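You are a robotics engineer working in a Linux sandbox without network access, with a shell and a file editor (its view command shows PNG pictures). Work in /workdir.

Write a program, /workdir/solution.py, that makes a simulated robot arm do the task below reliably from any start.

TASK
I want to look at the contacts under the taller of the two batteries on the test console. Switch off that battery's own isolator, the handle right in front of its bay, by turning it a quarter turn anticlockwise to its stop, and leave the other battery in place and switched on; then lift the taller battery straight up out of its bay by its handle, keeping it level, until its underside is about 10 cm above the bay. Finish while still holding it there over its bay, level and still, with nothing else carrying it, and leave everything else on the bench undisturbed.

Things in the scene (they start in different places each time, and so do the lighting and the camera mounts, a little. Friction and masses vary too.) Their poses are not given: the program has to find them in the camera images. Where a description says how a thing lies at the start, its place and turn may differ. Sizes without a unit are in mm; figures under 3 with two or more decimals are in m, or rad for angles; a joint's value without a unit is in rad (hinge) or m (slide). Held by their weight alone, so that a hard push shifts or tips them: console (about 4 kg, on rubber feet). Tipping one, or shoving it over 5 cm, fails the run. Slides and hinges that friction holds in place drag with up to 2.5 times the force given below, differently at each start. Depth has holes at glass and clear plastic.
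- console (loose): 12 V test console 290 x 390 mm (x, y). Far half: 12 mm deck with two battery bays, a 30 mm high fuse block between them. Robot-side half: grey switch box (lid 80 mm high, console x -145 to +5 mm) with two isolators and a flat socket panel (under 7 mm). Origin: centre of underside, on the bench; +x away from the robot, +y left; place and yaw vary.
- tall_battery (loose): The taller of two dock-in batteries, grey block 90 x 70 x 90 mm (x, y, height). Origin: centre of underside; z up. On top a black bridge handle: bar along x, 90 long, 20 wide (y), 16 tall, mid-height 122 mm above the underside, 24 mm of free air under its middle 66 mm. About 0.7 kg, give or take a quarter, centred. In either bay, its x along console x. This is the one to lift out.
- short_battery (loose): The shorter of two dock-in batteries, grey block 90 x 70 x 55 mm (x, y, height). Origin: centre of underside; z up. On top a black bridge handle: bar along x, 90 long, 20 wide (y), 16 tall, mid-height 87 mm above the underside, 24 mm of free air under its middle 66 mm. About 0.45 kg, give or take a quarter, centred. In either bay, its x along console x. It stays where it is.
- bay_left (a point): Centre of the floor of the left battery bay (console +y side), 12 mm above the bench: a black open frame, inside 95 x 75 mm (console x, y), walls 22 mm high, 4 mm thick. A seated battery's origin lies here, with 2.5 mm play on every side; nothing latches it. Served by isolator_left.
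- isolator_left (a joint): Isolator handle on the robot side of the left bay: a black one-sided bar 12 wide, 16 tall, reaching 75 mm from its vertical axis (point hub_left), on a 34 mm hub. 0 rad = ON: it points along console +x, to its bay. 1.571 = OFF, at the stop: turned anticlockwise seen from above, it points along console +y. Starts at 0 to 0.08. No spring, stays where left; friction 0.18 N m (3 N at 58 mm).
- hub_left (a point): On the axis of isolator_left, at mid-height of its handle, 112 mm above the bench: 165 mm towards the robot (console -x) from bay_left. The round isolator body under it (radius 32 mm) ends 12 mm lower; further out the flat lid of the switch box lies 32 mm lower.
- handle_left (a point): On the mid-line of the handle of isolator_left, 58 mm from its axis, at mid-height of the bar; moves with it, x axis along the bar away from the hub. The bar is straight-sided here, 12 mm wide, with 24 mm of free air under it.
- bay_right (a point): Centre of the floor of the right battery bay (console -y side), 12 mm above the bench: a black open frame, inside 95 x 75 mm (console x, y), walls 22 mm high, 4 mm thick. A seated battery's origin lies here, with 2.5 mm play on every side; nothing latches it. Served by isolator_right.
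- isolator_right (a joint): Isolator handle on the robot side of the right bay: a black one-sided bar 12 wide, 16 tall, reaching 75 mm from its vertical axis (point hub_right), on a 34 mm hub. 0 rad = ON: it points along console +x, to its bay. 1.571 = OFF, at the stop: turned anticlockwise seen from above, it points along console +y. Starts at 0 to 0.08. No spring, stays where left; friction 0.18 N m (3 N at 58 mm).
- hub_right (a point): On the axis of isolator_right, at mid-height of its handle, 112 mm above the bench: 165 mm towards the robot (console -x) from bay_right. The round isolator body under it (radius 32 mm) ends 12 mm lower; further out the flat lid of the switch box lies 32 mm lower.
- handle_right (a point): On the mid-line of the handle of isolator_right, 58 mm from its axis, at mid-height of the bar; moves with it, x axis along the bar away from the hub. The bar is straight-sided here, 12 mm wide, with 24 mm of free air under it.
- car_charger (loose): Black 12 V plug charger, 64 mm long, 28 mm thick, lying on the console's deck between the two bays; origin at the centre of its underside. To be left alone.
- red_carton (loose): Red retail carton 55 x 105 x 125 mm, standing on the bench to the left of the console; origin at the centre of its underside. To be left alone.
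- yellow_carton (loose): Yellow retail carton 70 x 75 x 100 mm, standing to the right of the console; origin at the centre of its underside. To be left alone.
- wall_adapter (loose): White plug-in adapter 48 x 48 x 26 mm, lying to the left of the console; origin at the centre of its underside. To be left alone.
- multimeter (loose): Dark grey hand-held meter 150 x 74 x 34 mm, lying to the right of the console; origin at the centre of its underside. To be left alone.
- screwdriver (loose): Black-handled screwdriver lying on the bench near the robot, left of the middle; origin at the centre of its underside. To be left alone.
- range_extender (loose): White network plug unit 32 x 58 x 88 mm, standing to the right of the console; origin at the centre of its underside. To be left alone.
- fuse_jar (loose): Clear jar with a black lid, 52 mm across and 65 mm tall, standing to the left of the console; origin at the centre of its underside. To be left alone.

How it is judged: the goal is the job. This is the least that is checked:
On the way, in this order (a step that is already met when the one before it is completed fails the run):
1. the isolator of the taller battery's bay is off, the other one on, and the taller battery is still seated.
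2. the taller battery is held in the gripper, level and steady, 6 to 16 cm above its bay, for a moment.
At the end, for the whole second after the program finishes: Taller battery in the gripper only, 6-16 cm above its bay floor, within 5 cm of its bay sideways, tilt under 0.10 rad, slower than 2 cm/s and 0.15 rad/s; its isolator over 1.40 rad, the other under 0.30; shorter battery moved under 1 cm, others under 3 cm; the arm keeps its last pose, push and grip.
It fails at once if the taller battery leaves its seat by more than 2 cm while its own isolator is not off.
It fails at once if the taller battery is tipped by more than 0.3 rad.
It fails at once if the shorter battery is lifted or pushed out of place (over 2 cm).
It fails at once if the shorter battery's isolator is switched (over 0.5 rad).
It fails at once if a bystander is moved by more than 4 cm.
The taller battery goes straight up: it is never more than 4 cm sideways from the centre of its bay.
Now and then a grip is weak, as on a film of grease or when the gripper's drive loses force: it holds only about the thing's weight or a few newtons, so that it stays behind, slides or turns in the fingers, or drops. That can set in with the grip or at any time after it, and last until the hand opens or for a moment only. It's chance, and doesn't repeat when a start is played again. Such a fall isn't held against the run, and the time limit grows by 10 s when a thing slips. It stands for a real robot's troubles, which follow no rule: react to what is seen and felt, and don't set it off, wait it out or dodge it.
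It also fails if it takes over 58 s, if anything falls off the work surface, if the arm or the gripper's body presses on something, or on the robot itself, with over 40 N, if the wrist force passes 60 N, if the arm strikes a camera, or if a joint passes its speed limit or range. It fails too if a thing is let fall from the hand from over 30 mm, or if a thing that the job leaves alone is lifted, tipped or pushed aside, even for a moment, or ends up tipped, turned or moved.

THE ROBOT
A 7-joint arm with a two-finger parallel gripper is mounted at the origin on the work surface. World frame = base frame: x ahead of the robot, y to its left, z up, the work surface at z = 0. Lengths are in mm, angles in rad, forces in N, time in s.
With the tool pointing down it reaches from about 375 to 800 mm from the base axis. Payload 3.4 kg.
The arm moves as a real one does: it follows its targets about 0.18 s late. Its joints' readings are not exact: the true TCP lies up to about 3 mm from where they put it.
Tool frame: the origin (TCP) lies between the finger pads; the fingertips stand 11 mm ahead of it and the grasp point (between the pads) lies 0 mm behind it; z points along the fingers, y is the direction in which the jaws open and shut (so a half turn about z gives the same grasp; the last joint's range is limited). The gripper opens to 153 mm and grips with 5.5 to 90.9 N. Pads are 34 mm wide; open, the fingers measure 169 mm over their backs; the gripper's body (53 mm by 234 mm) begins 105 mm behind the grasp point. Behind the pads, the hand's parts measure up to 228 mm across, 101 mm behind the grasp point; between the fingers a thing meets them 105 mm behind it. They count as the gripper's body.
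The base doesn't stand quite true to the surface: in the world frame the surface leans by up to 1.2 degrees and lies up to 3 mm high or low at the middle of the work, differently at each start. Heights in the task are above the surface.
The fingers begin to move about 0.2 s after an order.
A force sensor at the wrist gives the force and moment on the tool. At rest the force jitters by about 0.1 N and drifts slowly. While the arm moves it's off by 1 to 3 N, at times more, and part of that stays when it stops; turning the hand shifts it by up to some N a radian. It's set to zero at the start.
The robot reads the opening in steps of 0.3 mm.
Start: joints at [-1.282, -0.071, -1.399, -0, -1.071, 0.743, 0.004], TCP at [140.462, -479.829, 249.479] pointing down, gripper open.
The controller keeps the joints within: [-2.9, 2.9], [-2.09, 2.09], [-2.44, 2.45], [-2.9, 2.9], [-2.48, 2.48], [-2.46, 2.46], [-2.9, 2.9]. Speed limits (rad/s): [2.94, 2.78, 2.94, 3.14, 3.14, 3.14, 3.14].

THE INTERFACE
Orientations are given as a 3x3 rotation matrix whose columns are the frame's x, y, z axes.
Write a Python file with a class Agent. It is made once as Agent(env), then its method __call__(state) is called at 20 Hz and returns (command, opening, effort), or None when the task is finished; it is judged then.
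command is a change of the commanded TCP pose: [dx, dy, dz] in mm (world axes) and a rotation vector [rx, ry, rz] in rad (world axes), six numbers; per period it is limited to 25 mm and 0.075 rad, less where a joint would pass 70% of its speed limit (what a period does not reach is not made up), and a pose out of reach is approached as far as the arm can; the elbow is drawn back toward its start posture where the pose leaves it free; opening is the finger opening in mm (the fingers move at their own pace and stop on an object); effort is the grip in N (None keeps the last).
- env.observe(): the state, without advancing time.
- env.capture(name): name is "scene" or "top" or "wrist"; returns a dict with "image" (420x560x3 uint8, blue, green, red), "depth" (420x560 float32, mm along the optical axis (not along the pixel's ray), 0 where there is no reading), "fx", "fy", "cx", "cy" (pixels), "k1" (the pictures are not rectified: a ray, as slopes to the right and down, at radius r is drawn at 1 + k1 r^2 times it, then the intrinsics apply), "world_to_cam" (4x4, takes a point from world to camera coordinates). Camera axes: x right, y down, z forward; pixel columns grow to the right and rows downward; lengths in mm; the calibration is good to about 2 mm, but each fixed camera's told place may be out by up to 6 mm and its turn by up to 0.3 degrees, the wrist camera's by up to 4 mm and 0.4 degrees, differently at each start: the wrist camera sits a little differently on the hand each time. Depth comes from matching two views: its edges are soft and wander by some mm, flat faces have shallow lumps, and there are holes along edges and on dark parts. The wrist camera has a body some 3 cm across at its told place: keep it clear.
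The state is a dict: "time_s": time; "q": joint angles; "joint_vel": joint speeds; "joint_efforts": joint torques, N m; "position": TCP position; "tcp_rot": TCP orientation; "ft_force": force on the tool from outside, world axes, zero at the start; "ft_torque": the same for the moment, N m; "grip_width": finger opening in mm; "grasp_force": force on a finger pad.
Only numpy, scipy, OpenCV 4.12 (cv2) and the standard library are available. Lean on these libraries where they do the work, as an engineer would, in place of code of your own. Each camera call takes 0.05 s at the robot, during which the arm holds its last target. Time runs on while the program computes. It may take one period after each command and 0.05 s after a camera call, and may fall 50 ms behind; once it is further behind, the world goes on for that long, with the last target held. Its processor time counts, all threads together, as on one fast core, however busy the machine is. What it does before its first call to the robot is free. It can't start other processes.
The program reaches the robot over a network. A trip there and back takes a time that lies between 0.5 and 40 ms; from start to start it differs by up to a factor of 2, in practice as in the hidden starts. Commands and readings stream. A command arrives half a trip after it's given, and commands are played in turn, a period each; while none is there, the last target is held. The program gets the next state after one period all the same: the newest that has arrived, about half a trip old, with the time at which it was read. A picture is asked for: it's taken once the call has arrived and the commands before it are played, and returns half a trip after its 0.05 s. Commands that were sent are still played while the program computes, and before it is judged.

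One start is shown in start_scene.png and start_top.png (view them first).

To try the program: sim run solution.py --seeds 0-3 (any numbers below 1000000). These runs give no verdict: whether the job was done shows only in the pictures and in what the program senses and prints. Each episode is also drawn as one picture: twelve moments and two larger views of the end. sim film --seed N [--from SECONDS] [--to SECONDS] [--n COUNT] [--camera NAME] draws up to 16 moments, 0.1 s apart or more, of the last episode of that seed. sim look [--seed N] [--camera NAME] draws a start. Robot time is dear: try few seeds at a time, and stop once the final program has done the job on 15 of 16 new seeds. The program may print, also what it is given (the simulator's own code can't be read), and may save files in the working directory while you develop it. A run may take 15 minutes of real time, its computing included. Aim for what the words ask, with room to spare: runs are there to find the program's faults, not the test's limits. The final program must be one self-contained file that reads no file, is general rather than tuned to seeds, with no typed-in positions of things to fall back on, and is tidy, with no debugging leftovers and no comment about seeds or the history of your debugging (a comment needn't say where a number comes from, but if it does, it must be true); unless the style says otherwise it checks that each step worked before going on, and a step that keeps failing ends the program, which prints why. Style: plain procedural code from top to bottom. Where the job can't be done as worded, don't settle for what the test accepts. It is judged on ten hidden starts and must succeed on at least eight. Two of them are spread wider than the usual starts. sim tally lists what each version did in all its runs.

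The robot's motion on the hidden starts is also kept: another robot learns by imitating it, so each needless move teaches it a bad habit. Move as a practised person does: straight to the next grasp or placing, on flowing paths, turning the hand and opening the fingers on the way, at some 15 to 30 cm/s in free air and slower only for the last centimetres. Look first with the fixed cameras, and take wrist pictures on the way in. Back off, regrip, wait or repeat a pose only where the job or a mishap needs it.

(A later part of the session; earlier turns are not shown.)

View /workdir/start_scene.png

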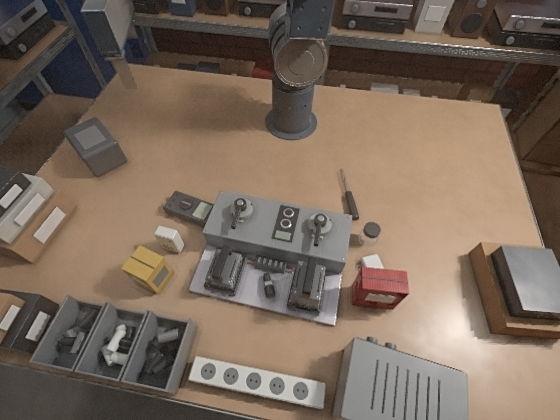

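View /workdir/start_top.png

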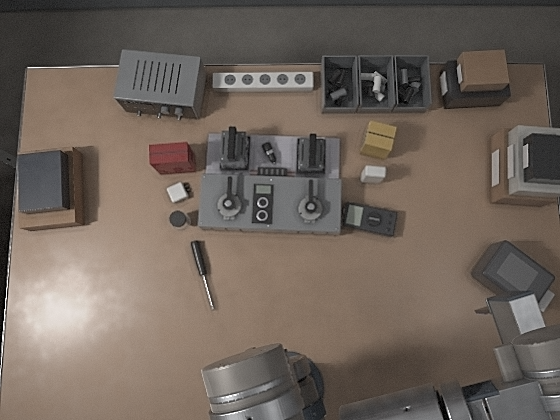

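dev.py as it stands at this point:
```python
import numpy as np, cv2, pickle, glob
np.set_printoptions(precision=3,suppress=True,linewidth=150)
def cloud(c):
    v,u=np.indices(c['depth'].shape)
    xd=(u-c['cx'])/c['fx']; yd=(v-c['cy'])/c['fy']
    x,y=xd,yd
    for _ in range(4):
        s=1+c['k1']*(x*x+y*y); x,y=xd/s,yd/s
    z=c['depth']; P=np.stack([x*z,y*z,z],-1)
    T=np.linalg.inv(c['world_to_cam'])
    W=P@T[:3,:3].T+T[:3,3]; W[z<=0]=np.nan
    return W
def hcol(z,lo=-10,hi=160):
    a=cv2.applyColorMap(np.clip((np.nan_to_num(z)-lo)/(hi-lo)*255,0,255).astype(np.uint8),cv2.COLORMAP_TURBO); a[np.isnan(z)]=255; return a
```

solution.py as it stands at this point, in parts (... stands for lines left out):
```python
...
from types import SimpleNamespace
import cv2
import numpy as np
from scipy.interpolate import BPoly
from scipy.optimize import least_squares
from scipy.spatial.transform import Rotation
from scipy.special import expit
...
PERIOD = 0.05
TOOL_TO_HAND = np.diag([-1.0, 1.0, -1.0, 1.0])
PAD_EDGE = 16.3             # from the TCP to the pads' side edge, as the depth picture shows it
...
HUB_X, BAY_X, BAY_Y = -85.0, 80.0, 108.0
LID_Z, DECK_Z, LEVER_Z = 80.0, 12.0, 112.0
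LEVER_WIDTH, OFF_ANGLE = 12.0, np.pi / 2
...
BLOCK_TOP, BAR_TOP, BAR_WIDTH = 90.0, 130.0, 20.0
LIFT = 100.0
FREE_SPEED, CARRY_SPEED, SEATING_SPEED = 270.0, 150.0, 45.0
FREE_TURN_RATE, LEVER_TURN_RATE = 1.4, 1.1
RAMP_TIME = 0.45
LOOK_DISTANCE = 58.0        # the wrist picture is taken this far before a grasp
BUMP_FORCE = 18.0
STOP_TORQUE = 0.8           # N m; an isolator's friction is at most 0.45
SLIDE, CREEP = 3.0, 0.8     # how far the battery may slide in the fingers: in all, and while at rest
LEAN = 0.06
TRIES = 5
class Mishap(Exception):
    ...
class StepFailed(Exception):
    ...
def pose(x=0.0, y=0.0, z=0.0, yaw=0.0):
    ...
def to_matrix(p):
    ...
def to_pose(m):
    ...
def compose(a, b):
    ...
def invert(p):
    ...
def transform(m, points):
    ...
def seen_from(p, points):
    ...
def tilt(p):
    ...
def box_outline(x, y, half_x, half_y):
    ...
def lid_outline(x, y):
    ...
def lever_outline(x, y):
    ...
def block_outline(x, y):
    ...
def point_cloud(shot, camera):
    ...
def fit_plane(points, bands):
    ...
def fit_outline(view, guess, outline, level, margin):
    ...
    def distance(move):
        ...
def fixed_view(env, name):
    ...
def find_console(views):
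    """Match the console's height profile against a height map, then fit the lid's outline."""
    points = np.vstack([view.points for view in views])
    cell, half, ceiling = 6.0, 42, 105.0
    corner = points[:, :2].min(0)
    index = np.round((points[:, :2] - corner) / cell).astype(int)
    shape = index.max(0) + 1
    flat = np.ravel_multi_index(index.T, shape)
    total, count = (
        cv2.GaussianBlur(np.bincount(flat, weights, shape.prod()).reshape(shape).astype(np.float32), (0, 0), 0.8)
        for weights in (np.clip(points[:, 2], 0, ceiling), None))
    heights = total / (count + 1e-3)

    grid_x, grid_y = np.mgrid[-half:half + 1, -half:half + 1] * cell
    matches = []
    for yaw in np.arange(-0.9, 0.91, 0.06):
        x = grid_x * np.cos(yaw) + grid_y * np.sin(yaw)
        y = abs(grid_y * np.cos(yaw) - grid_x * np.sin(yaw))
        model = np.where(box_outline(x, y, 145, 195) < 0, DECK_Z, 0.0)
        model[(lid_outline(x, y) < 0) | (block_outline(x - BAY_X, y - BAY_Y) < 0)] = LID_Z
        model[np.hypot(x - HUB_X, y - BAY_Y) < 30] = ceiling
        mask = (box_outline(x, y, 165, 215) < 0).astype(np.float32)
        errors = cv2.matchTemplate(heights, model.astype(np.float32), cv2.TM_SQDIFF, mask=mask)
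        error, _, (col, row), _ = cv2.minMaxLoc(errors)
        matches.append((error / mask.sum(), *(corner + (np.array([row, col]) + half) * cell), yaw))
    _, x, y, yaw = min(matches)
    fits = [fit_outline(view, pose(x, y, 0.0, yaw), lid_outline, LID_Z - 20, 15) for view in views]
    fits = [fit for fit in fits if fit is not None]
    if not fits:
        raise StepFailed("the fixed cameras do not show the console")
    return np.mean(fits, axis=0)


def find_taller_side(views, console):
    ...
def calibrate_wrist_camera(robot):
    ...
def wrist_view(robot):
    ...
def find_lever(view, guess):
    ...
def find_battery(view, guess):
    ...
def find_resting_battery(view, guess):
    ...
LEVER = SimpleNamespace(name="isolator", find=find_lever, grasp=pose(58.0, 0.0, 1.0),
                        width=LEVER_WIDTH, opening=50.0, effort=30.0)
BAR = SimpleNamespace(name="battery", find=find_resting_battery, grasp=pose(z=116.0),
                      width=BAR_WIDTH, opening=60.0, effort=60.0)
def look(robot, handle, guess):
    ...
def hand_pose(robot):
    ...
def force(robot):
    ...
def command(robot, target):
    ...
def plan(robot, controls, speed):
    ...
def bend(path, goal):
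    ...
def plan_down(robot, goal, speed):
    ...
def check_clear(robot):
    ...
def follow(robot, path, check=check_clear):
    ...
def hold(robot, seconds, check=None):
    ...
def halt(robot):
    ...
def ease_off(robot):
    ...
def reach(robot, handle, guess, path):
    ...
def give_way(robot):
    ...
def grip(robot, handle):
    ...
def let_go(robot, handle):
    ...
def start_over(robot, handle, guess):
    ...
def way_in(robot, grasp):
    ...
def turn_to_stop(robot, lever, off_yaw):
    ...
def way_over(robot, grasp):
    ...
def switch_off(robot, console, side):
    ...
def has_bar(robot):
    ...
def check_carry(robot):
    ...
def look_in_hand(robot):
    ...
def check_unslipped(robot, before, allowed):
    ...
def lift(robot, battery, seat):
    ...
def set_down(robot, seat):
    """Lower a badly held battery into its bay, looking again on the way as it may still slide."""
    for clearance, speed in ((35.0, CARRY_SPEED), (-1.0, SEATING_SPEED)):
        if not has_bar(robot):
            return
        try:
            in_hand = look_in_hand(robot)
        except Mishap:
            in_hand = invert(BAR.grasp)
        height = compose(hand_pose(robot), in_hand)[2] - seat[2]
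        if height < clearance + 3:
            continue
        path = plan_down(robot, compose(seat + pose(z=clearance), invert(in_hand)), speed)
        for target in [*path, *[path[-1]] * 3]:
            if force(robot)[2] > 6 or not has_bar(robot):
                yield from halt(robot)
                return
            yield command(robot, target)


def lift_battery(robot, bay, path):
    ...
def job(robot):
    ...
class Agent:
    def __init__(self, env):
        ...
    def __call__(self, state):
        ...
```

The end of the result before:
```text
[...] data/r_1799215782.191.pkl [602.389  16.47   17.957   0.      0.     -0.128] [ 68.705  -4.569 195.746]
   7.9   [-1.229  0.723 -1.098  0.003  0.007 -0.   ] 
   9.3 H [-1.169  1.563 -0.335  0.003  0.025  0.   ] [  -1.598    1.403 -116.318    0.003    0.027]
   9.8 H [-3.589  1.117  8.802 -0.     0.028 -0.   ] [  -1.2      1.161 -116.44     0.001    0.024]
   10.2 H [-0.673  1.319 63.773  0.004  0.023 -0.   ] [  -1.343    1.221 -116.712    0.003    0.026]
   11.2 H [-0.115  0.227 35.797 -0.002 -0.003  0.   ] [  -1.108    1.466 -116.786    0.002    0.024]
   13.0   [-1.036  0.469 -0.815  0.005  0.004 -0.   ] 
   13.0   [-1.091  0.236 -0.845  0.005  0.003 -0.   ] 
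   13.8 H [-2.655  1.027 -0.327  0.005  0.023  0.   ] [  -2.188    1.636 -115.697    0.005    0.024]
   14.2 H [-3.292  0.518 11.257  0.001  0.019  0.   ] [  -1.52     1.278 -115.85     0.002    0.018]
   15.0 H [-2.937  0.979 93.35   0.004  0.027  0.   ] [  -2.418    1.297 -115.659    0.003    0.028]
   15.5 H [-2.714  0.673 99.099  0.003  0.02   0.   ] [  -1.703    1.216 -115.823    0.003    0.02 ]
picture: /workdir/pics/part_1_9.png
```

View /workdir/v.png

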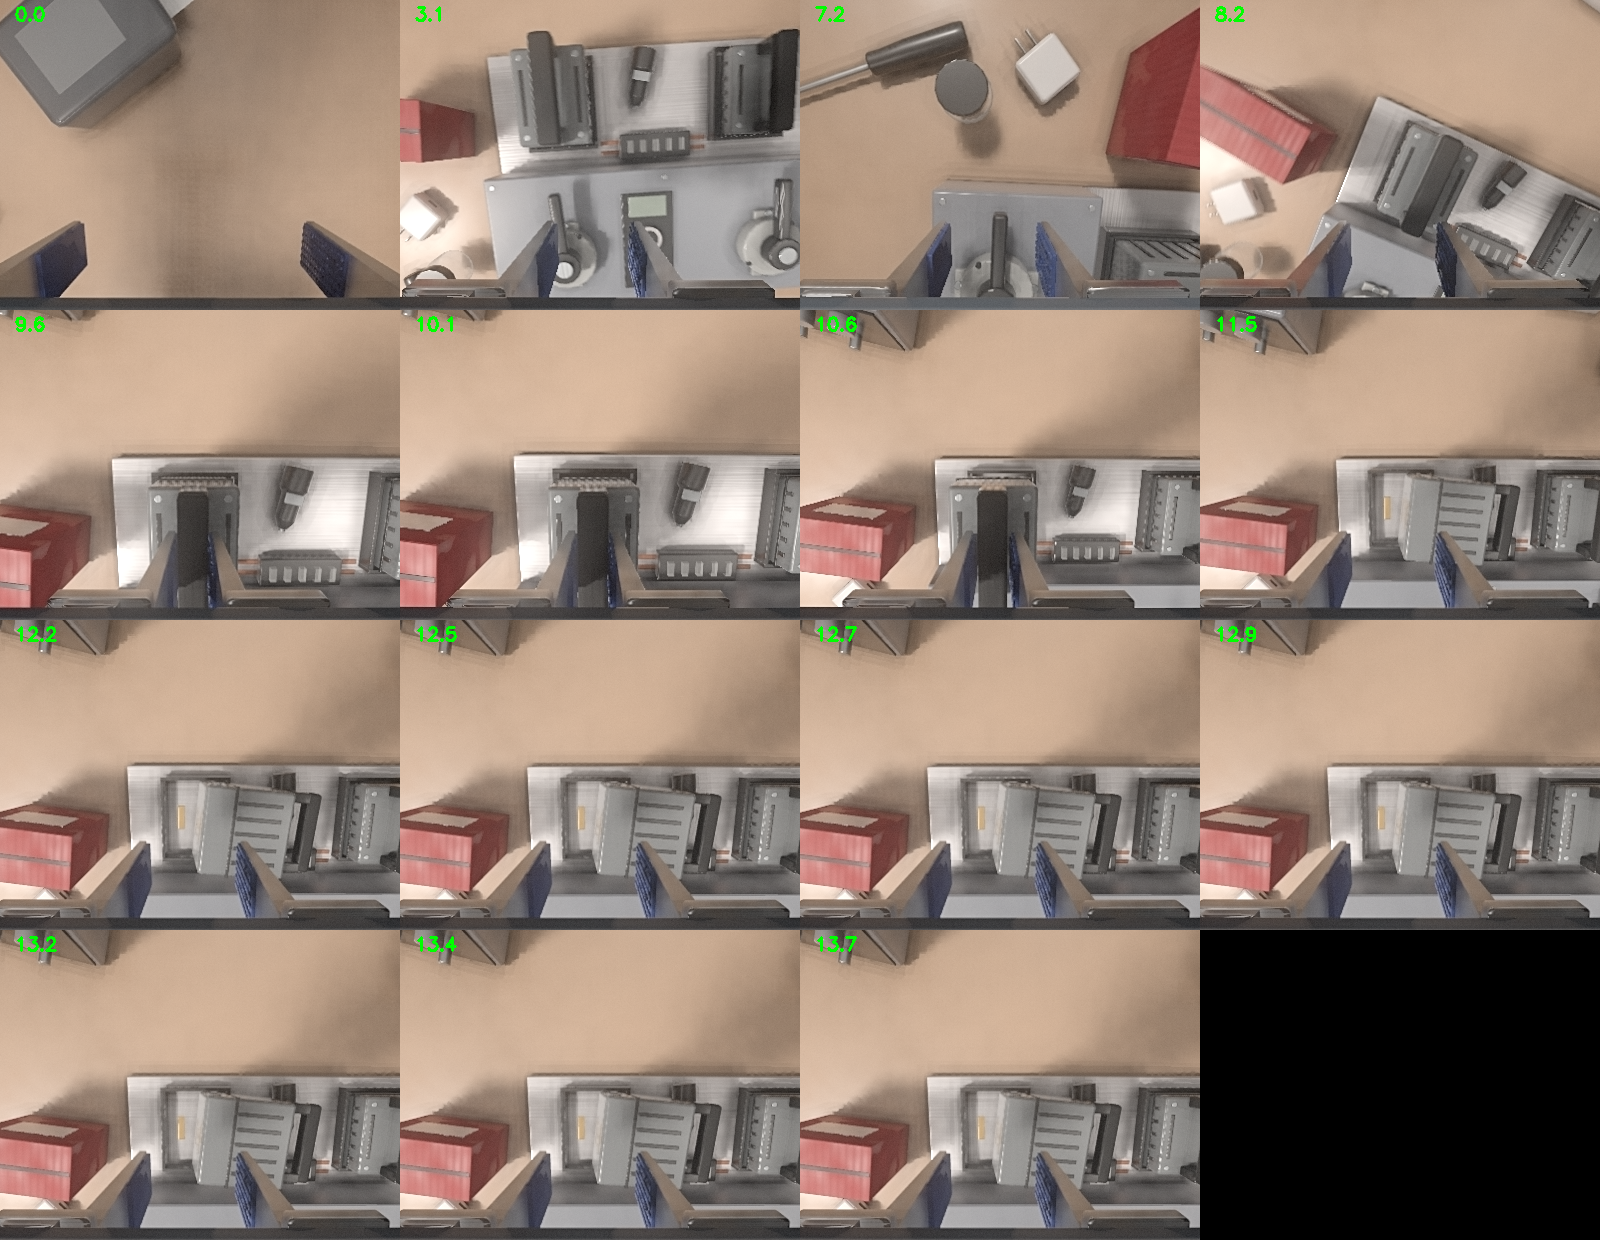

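```bash
cd /workdir; cat > t4.py <<'E'
from dev import *
from solution import *
rng=np.random.default_rng(0);tiles=[]
for f in sorted(glob.glob('data/r_*')):
    log,shots,bench,mount,told=pickle.load(open(f,'rb'))
    a=[c for t,n,c,s in shots if n=='scene'];
    dif=cv2.absdiff(cv2.GaussianBlur(a[0]['image'],(0,0),1),cv2.GaussianBlur(a[1]['image'],(0,0),1))
    tiles.append(np.hstack([a[1]['image'][150:370,100:460],cv2.convertScaleAbs(dif[150:370,100:460],alpha=4)]))
    r=SimpleNamespace(bench=bench,mount=mount,told_mount=told,env=SimpleNamespace())
    g=[l for l in log if l[0].startswith('grip')][0][3];lev=compose(g,invert(LEVER.grasp))
    g=[l for l in log if l[0].startswith('lift')][0][3];bay=compose(g,invert(BAR.grasp))
    W=[(c,st) for t,n,c,st in shots if n=='wrist']
    tb=[l for l in log if l[0].startswith('lift')][0][1]['time_s'];ib=max(i for i,(c,st) in enumerate(W) if st['time_s']<tb-.5)
    res=[]
    for (c,st),fn,ref in((W[1],find_lever,lev),(W[ib],find_battery,bay)):
        for holes in(0,.7,.9):
            e=[];bad=0
            for k in range(8):
                c2=dict(c);d=c['depth'].copy();dark=c['image'].mean(2)<75
                d[dark&(cv2.resize(rng.random((105,140)),(560,420),interpolation=0)<holes)]=0;c2['depth']=d
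                r.state=st;r.env.capture=lambda n:c2
                p=fn(wrist_view(r),ref+pose(*rng.uniform(-12,12,3),rng.uniform(-.05,.05)))
                if p is None:bad+=1
                else:e.append(np.linalg.norm(p[:3]-ref[:3]))
            res.append('%d/%.1f'%(bad,max(e) if e else -1))
    print(f[-11:],res)
cv2.imwrite('v.png',np.vstack([np.hstack(tiles[i:i+2]) for i in range(0,8,2)]))
E
OMP_NUM_THREADS=1 python3 t4.py; sed -n '/^def way_in/,/^def way_over/p;/^# -* the job/,$p' solution.py; awk 'length>115' solution.py
```

View /workdir/v.png

```text
427.151.pkl ['0/3.5', '0/3.8', '0/3.9', '0/1.4', '0/1.4', '0/1.4']
428.175.pkl ['0/5.0', '0/4.9', '0/5.2', '0/1.4', '0/1.5', '0/1.5']
428.193.pkl ['0/3.9', '0/4.0', '0/4.0', '0/1.0', '0/1.1', '0/1.1']
428.582.pkl ['0/4.6', '0/4.6', '0/4.7', '0/1.6', '0/1.7', '3/6.7']
487.646.pkl ['0/4.9', '0/5.0', '0/5.0', '0/1.7', '0/2.0', '0/1.9']
508.857.pkl ['0/3.7', '0/4.0', '0/4.2', '0/1.6', '0/1.8', '0/1.8']
528.300.pkl ['0/3.5', '0/3.9', '0/4.1', '0/1.6', '0/1.4', '0/1.4']
545.462.pkl ['0/3.4', '0/3.6', '0/3.7', '0/1.7', '0/2.1', '0/2.3']
565.015.pkl ['0/3.6', '0/3.6', '0/3.6', '0/1.5', '0/2.0', '0/2.2']
711.393.pkl ['0/3.4', '0/3.5', '0/3.5', '0/1.2', '0/1.2', '0/1.2']
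733.156.pkl ['0/3.9', '0/4.1', '0/4.1', '0/1.6', '0/1.4', '0/1.7']
755.460.pkl ['0/3.6', '0/3.7', '0/3.7', '0/1.4', '0/1.3', '0/1.4']
782.191.pkl ['0/4.2', '0/4.3', '0/4.3', '0/2.1', '0/2.3', '0/2.3']
def way_in(robot, grasp):
    """The path from the start, round the robot's base and down onto a grasp."""
    above = grasp + pose(z=130)
    middle = (robot.target + above) / 2
    middle[:2] *= max(1, 520 / np.linalg.norm(middle[:2]))
    return plan(robot, [middle, above, above, grasp], FREE_SPEED)


def turn_to_stop(robot, lever, off_yaw):
    """Swing the gripped lever about its hub, giving way sideways, until its stop is felt."""
    hub = compose(robot.target, invert(LEVER.grasp))
    rate = 0.0
    while hub[5] < off_yaw + 0.25:
        rate = min(LEVER_TURN_RATE, rate + 4 * PERIOD, 0.25 + 3 * max(off_yaw - hub[5], 0))
        hub = hub + pose(yaw=rate * PERIOD) + give_way(robot)
        yield command(robot, compose(hub, LEVER.grasp))
        hand = hand_pose(robot)
        moment = robot.state["ft_torque"] - robot.torque_zero + np.cross(hand[:3] - lever[:3], force(robot)) / 1000
        if -moment[2] > STOP_TORQUE and hand[5] > off_yaw - 0.15:
            return
        if abs(robot.state["grip_width"] - LEVER_WIDTH) > 5:
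            raise Mishap("the isolator's handle twisted in the fingers")
        check_clear(robot)
    raise Mishap("the isolator's stop was not felt")


def way_over(robot, grasp):
# ---------------------------------------------------------------- the job

def job(robot):
    views = [fixed_view(robot.env, name) for name in ("top", "scene")]
    robot.bench = to_matrix(np.mean([view.bench for view in views], axis=0))
    robot.target = hand_pose(robot)
    calibrate_wrist_camera(robot)
    console = find_console(views)
    side = find_taller_side(views, console)
    print(f"the taller battery is in the {'left' if side > 0 else 'right'} bay")
    bay, path = yield from switch_off(robot, console, side)
    yield from lift_battery(robot, bay, path)


class Agent:
    def __init__(self, env):
        self.robot = SimpleNamespace(env=env, force_zero=np.zeros(3),
                                     opening=LEVER.opening, effort=LEVER.effort)
        self.steps = job(self.robot)

    def __call__(self, state):
        self.robot.state = state
        try:
            return next(self.steps, None)
        except StepFailed as failure:
            print(f"giving up: {failure}")
            return None
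```

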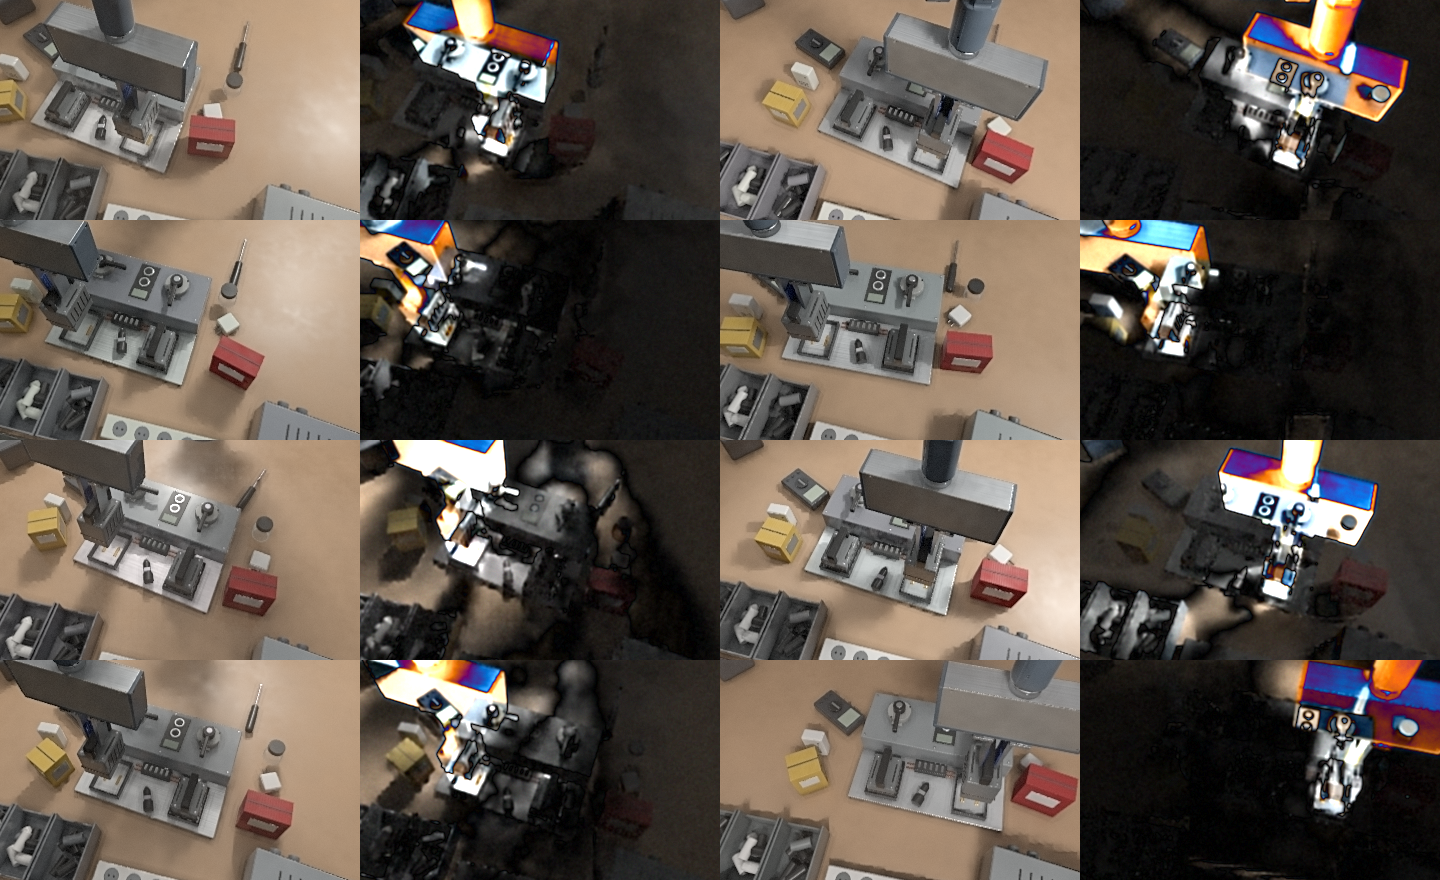

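```bash
cd /workdir; python3 - <<'E'
s=open('solution.py').read()
def rep(a,b):
    global s
    assert s.count(a)==1,a
    s=s.replace(a,b)
rep("""    cell, half, ceiling = 6.0, 42, 105.0
    corner = points[:, :2].min(0)
""","""    cell, half, border, ceiling = 6.0, 42, 18, 105.0
    corner = points[:, :2].min(0) - border * cell
""")
rep("shape = index.max(0) + 1","shape = index.max(0) + border")
rep("""    total, count = (
        cv2.GaussianBlur(np.bincount(flat, weights, shape.prod()).reshape(shape).astype(np.float32), (0, 0), 0.8)
        for weights in (np.clip(points[:, 2], 0, ceiling), None))
    heights = total / (count + 1e-3)
""","""    total = np.bincount(flat, np.clip(points[:, 2], 0, ceiling), shape.prod()).reshape(shape)
    count = np.bincount(flat, None, shape.prod()).reshape(shape)
    total, count = (cv2.GaussianBlur(grid.astype(np.float32), (0, 0), 0.8) for grid in (total, count))
    heights = total / (count + 1e-3)
""")
rep("""        moment = robot.state["ft_torque"] - robot.torque_zero + np.cross(hand[:3] - lever[:3], force(robot)) / 1000
""","""        arm = (hand[:3] - lever[:3]) / 1000
        moment = robot.state["ft_torque"] - robot.torque_zero + np.cross(arm, force(robot))
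""")
rep("""            if force(robot)[2] > 6 or not has_bar(robot):
""","""            landed = force(robot)[2] > 6 or np.linalg.norm(force(robot)) > BUMP_FORCE
            if landed or not has_bar(robot):
""")
open('solution.py','w').write(s)
E
cat > t5.py <<'E'
from dev import *
from solution import *
rng=np.random.default_rng(0)
for f in sorted(glob.glob('data/r_*')):
    log,shots,*_=pickle.load(open(f,'rb'));g={n:c for t,n,c,s in shots[:2]}
    env=SimpleNamespace(capture=lambda n:g[n]);V=[fixed_view(env,n) for n in('top','scene')];C=find_console(V);s0=find_taller_side(V,C);e=[]
    for k in range(4):
        M=to_matrix(pose(rng.uniform(480,700),rng.uniform(-250,250),0,rng.uniform(-.6,.6)))@np.linalg.inv(to_matrix(C))
        g2={n:dict(c,world_to_cam=c['world_to_cam']@to_matrix(V[0].bench)@np.linalg.inv(M)) for n,c in g.items()}
        W=[fixed_view(SimpleNamespace(capture=lambda n:g2[n]),n) for n in('top','scene')];D=find_console(W)
        d=D-to_pose(M@to_matrix(C));e.append((round(np.hypot(*d[:2]),1),round(d[5],3),find_taller_side(W,D)==s0))
    print(C[[0,1,5]],np.array(e).ravel())
E
OMP_NUM_THREADS=1 python3 t5.py && sim run solution.py --seeds 100-107
```

```text
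[ 590.192 -142.964   -0.169] [ 0.2   -0.001  1.     0.7    0.001  1.     0.5   -0.001  1.     0.5   -0.002  1.   ]
[583.292  36.066  -0.151] [0.4   0.002 1.    0.4   0.    1.    0.7   0.    1.    1.    0.001 1.   ]
[ 596.179 -108.018   -0.089] [ 0.4   -0.002  1.     0.5   -0.001  1.     0.3   -0.001  1.     0.9   -0.     1.   ]
[581.023 -44.022   0.045] [ 0.3   -0.001  1.     0.2   -0.001  1.     0.3   -0.001  1.     0.3   -0.     1.   ]
[541.575 -34.216  -0.162] [ 0.3   -0.003  1.     0.1   -0.003  1.     0.6   -0.003  1.     0.3   -0.002  1.   ]
[583.836  -5.274  -0.092] [0.2   0.002 1.    0.4   0.001 1.    0.3   0.002 1.    0.4   0.001 1.   ]
[585.835 -13.307  -0.104] [ 0.5    0.001  1.     0.2   -0.     1.     0.2    0.     1.     0.1    0.001  1.   ]
[556.699 110.437  -0.042] [ 1.    -0.     1.     0.9   -0.     1.     0.4   -0.001  1.     0.9   -0.001  1.   ]
[547.939  39.234   0.079] [ 0.6    0.002  1.     0.7   -0.002  1.     0.9    0.     1.     0.1    0.     1.   ]
[531.337  14.823   0.118] [ 1.5   -0.     1.     0.7   -0.001  1.     1.1   -0.001  1.     1.1    0.001  1.   ]
[563.268  -0.434  -0.142] [0.9   0.001 1.    1.6   0.001 1.    0.8   0.    1.    2.5   0.002 1.   ]
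[520.316 -45.662  -0.187] [0.5   0.002 1.    0.3   0.003 1.    0.2   0.002 1.    0.7   0.001 1.   ]
[540.665 135.864  -0.127] [0.2   0.001 1.    0.7   0.001 1.    0.4   0.001 1.    0.4   0.    1.   ]
seed 100: ran (12.58 s)
  peaks (forces smoothed over 0.04 s; joint_speed as a share of its limit): {'wrist_N': 11.67, 'joint_speed': 0.4}
  printed:
    the taller battery is in the left bay
    the isolator is off: stop felt, handle seen at 1.58 rad
    holding the battery 99 mm above its bay, tilt 0.013 rad, weight 8.6 N
seed 101: ran (12.92 s, 0.07 s of it while the program computed)
  peaks (forces smoothed over 0.04 s; joint_speed as a share of its limit): {'wrist_N': 10.33, 'joint_speed': 0.39}
  printed:
    the taller battery is in the left bay
    the isolator is off: stop felt, handle seen at 1.59 rad
    holding the battery 99 mm above its bay, tilt 0.017 rad, weight 7.0 N
seed 102: ran (12.07 s, 0.07 s of it while the program computed)
  peaks (forces smoothed over 0.04 s; joint_speed as a share of its limit): {'wrist_N': 9.77, 'joint_speed': 0.43}
  printed:
    the taller battery is in the right bay
    the isolator is off: stop felt, handle seen at 1.58 rad
    holding the battery 99 mm above its bay, tilt 0.021 rad, weight 8.1 N
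seed 103: ran (12.32 s, 0.07 s of it while the program computed)
  peaks (forces smoothed over 0.04 s; joint_speed as a share of its limit): {'wrist_N': 9.57, 'joint_speed': 0.42}
  printed:
    the taller battery is in the left bay
    the isolator is off: stop felt, handle seen at 1.57 rad
    holding the battery 99 mm above its bay, tilt 0.022 rad, weight 6.1 N
seed 104: ran (12.98 s)
  peaks (forces smoothed over 0.04 s; joint_speed as a share of its limit): {'wrist_N': 11.37, 'joint_speed': 0.39}
  printed:
    the taller battery is in the left bay
    the isolator is off: stop felt, handle seen at 1.57 rad
    holding the battery 100 mm above its bay, tilt 0.018 rad, weight 7.2 N
seed 105: ran (12.62 s, 0.08 s of it while the program computed)
  peaks (forces smoothed over 0.04 s; joint_speed as a share of its limit): {'wrist_N': 10.17, 'joint_speed': 0.41}
  printed:
    the taller battery is in the right bay
    the isolator is off: stop felt, handle seen at 1.59 rad
    holding the battery 99 mm above its bay, tilt 0.009 rad, weight 5.6 N
seed 106: ran (12.14 s, 0.1 s of it while the program computed)
  peaks (forces smoothed over 0.04 s; joint_speed as a share of its limit): {'wrist_N': 9.08, 'joint_speed': 0.43}
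  printed:
    the taller battery is in the right bay
    the isolator is off: stop felt, handle seen at 1.58 rad
    holding the battery 99 mm above its bay, tilt 0.015 rad, weight 6.9 N
seed 107: ran (12.03 s, 0.05 s of it while the program computed)
  peaks (forces smoothed over 0.04 s; joint_speed as a share of its limit): {'wrist_N': 9.32, 'joint_speed': 0.44}
  printed:
    the taller battery is in the right bay
    the isolator is off: stop felt, handle seen at 1.58 rad
    holding the battery 100 mm above its bay, tilt 0.013 rad, weight 7.6 N
seed 100 drawn, picture: /workdir/pics/film_27_100.png
seed 101 drawn, picture: /workdir/pics/film_27_101.png
seed 102 drawn, picture: /workdir/pics/film_27_102.png
seed 103 drawn, picture: /workdir/pics/film_27_103.png
seed 104 drawn, picture: /workdir/pics/film_27_104.png
seed 105 drawn, picture: /workdir/pics/film_27_105.png
seed 106 drawn, picture: /workdir/pics/film_27_106.png
seed 107 drawn, picture: /workdir/pics/film_27_107.png
8 run
```

```bash
cd /workdir; sim run solution.py --seeds 108-115 | grep -v drawn; python3 - <<'E'
import cv2,glob,numpy as np
T=[]
for s in range(100,116):
    im=cv2.imread(sorted(glob.glob(f'pics/film_*_{s}.png'))[-1])
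    t=np.hstack([cv2.resize(im[450:675,900:1200][50:200,50:250],(360,270)),cv2.resize(im[675+90:675+320,150:450],(352,270))]);cv2.putText(t,str(s),(5,20),0,.7,(0,255,0),2);T.append(t)
T+=[T[0]*0]*2
cv2.imwrite('v.png',np.vstack([np.hstack(T[i:i+3]) for i in range(0,18,3)]))
E
sim tally
```

View /workdir/v.png

```text
seed 108: ran (11.97 s, 0.09 s of it while the program computed)
  peaks (forces smoothed over 0.04 s; joint_speed as a share of its limit): {'wrist_N': 9.94, 'joint_speed': 0.43}
  printed:
    the taller battery is in the right bay
    the isolator is off: stop felt, handle seen at 1.56 rad
    holding the battery 99 mm above its bay, tilt 0.013 rad, weight 8.2 N
seed 109: ran (12.82 s, 0.12 s of it while the program computed)
  peaks (forces smoothed over 0.04 s; joint_speed as a share of its limit): {'wrist_N': 9.17, 'joint_speed': 0.4}
  printed:
    the taller battery is in the left bay
    the isolator is off: stop felt, handle seen at 1.60 rad
    holding the battery 99 mm above its bay, tilt 0.012 rad, weight 5.9 N
seed 110: ran (12.06 s, 0.06 s of it while the program computed)
  peaks (forces smoothed over 0.04 s; joint_speed as a share of its limit): {'wrist_N': 9.1, 'joint_speed': 0.43}
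  printed:
    the taller battery is in the right bay
    the isolator is off: stop felt, handle seen at 1.58 rad
    holding the battery 99 mm above its bay, tilt 0.017 rad, weight 6.3 N
seed 111: ran (12.92 s, 0.17 s of it while the program computed)
  peaks (forces smoothed over 0.04 s; joint_speed as a share of its limit): {'wrist_N': 11.49, 'joint_speed': 0.4}
  printed:
    the taller battery is in the left bay
    the isolator is off: stop felt, handle seen at 1.59 rad
    holding the battery 99 mm above its bay, tilt 0.008 rad, weight 6.4 N
seed 112: ran (13.07 s, 0.07 s of it while the program computed)
  peaks (forces smoothed over 0.04 s; joint_speed as a share of its limit): {'wrist_N': 11.59, 'joint_speed': 0.39}
  printed:
    the taller battery is in the left bay
    the isolator is off: stop felt, handle seen at 1.58 rad
    holding the battery 99 mm above its bay, tilt 0.009 rad, weight 7.2 N
seed 113: ran (12.23 s, 0.13 s of it while the program computed)
  peaks (forces smoothed over 0.04 s; joint_speed as a share of its limit): {'wrist_N': 9.88, 'joint_speed': 0.42}
  printed:
    the taller battery is in the right bay
    the isolator is off: stop felt, handle seen at 1.58 rad
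    holding the battery 99 mm above its bay, tilt 0.014 rad, weight 7.0 N
seed 114: ran (12.87 s, 0.07 s of it while the program computed)
  peaks (forces smoothed over 0.04 s; joint_speed as a share of its limit): {'wrist_N': 9.38, 'joint_speed': 0.39}
  printed:
    the taller battery is in the left bay
    the isolator is off: stop felt, handle seen at 1.57 rad
    holding the battery 99 mm above its bay, tilt 0.009 rad, weight 6.2 N
seed 115: ran (12.72 s, 0.07 s of it while the program computed)
  peaks (forces smoothed over 0.04 s; joint_speed as a share of its limit): {'wrist_N': 11.42, 'joint_speed': 0.4}
  printed:
    the taller battery is in the left bay
    the isolator is off: stop felt, handle seen at 1.60 rad
    holding the battery 99 mm above its bay, tilt 0.013 rad, weight 6.2 N
8 run
versions 1-1: 4 runs
version 2, proto.py: 2 runs, on seeds 0-1; peak wrist force 20 N, highest fall 0 mm, largest shift of a thing to be left alone 2 mm
version 3, dbg.py: 4 runs, on seeds 0-3; peak wrist force 10 N, highest fall 0 mm, largest shift of a thing to be left alone 0 mm
version 4, inj_droptop.py: 1 runs, on seeds 4; peak wrist force 12 N, highest fall 62 mm, largest shift of a thing to be left alone 0 mm
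version 5, inj_dropmid.py: 1 runs, on seeds 5; peak wrist force 10 N, highest fall 36 mm, largest shift of a thing to be left alone 0 mm
version 6, inj_weak.py: 1 runs, on seeds 6; peak wrist force 10 N, highest fall 0 mm, largest shift of a thing to be left alone 0 mm
version 7, inj_lever.py: 1 runs, on seeds 7; peak wrist force 10 N, highest fall 0 mm, largest shift of a thing to be left alone 0 mm
version 8, inj_behind.py: 1 runs, on seeds 8; peak wrist force 10 N, highest fall 0 mm, largest shift of a thing to be left alone 0 mm
version 9, inj_perchy.py: 1 runs, on seeds 9; peak wrist force 11 N, highest fall 34 mm, largest shift of a thing to be left alone 24 mm
version 10, inj_perchx.py: 1 runs, on seeds 10; peak wrist force 11 N, highest fall 34 mm, largest shift of a thing to be left alone 0 mm
version 11, inj_lever.py: 1 runs, on seeds 11; peak wrist force 12 N, highest fall 0 mm, largest shift of a thing to be left alone 0 mm
version 12, inj_weak.py: 1 runs, on seeds 12; peak wrist force 11 N, highest fall 0 mm, largest shift of a thing to be left alone 0 mm
version 13, solution.py as it stands: 16 runs, on seeds 100-115; peak wrist force 12 N, highest fall 0 mm, largest shift of a thing to be left alone 0 mm
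```

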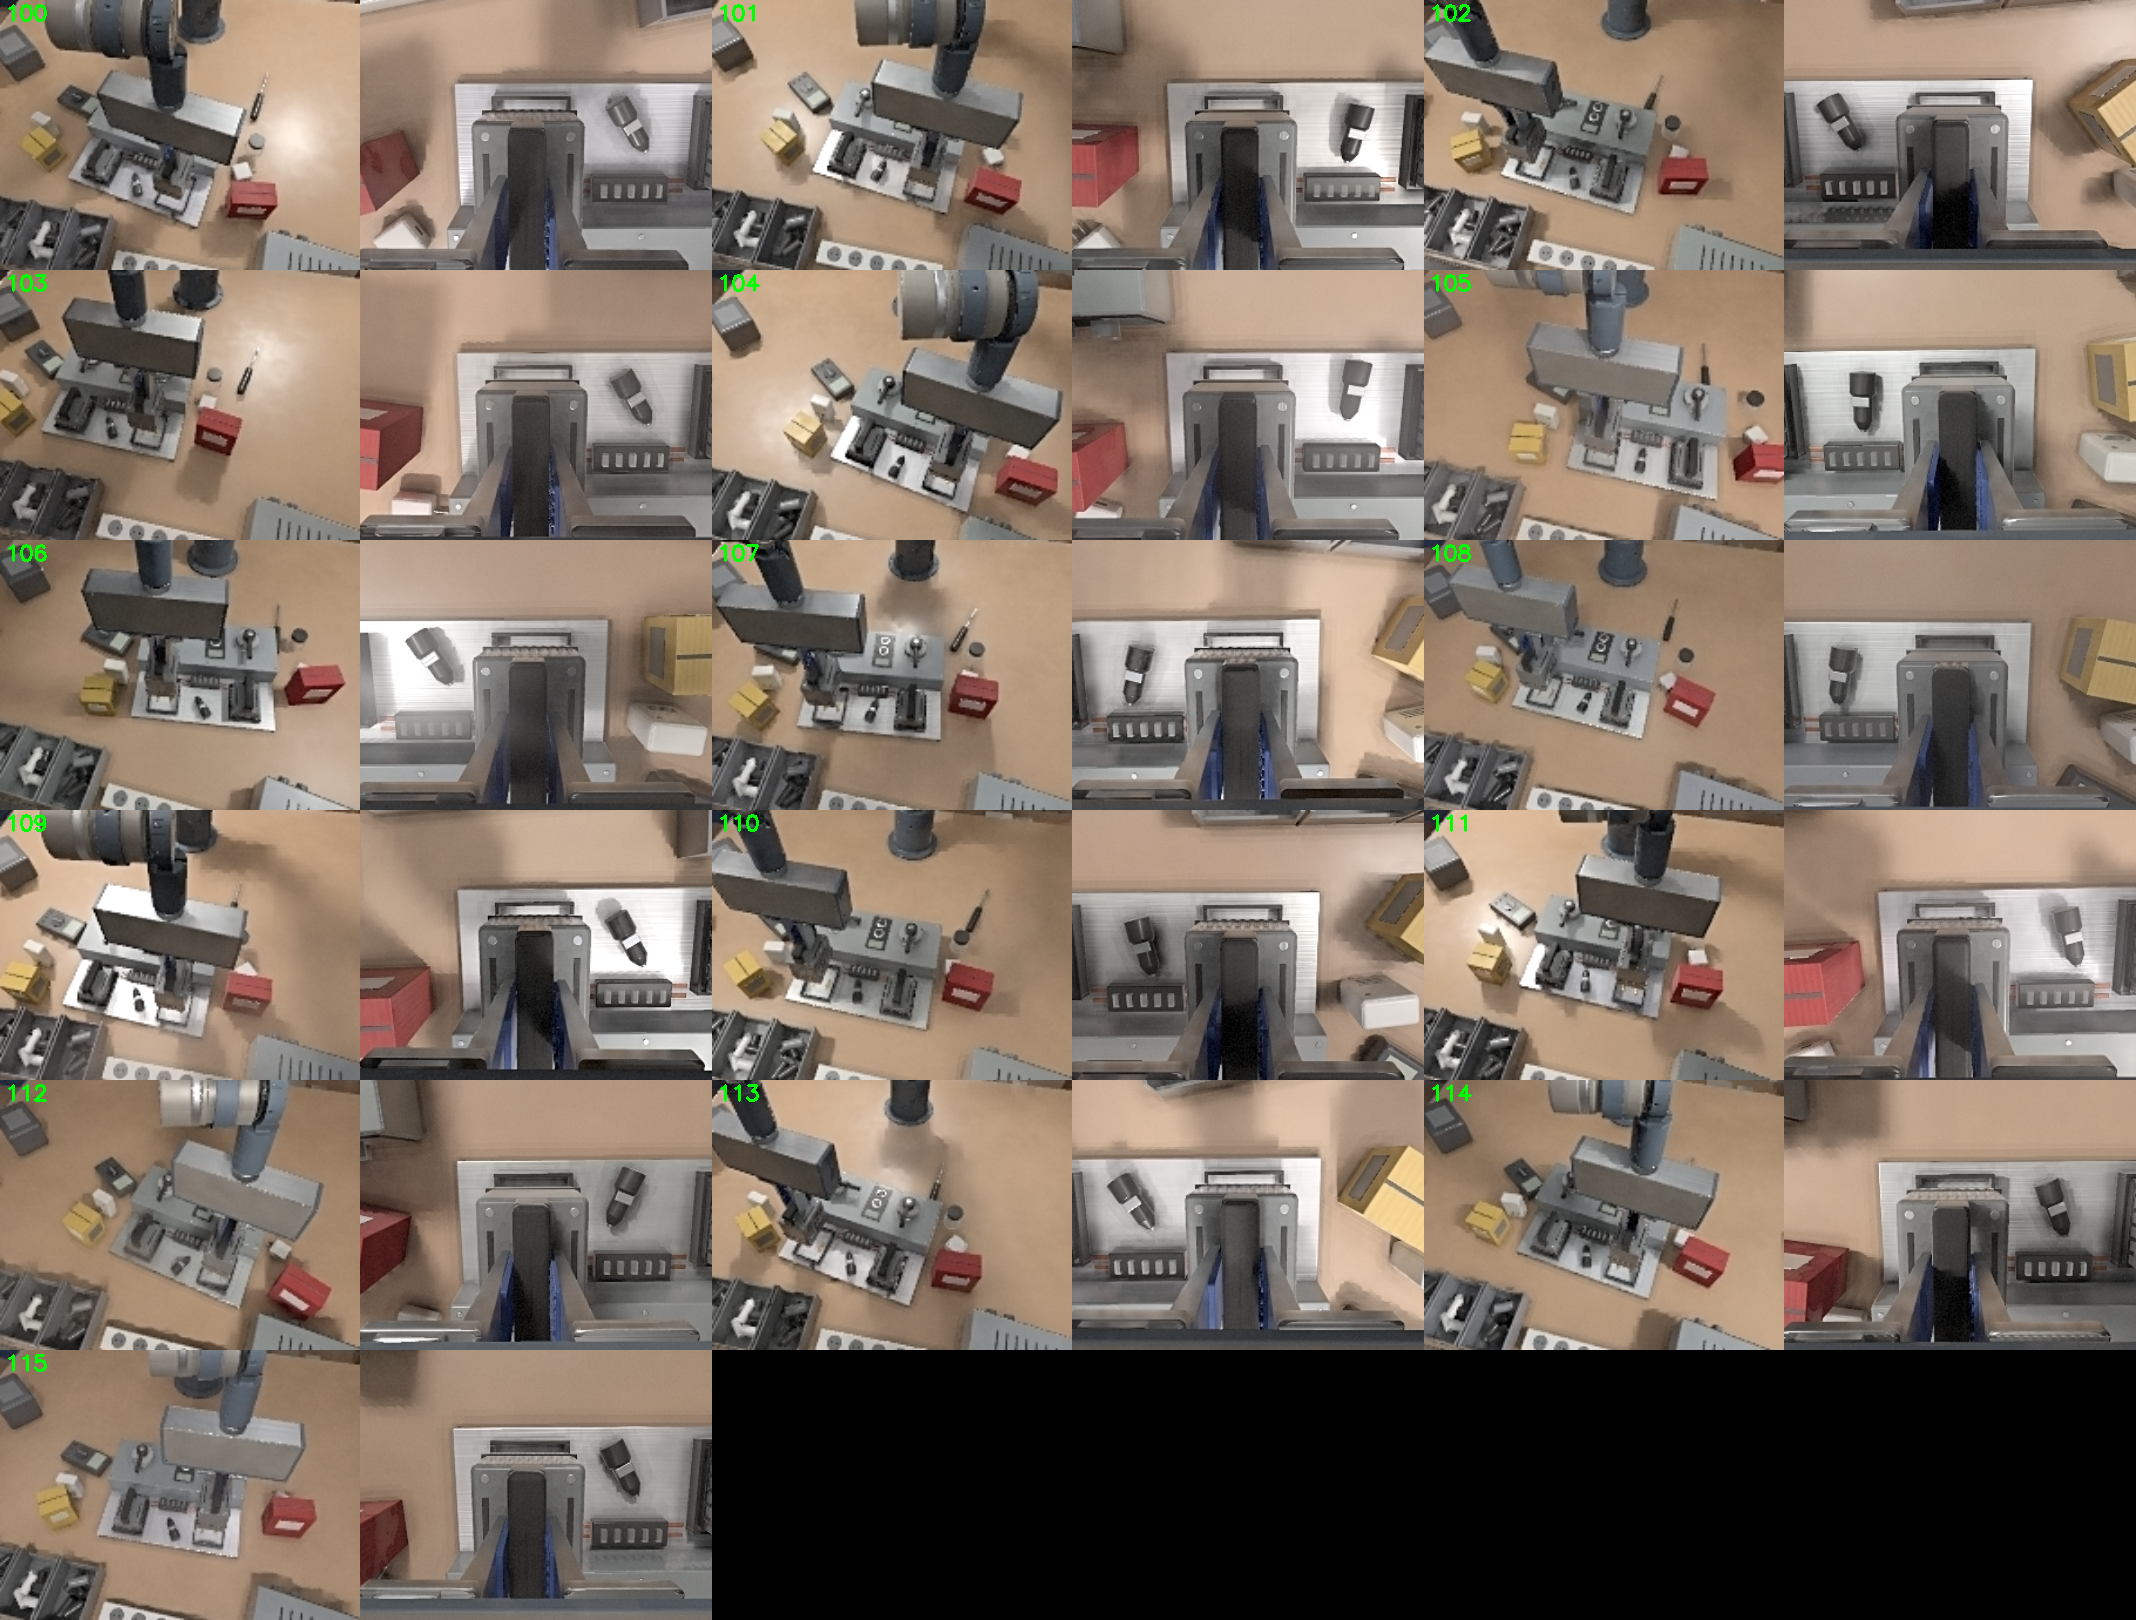

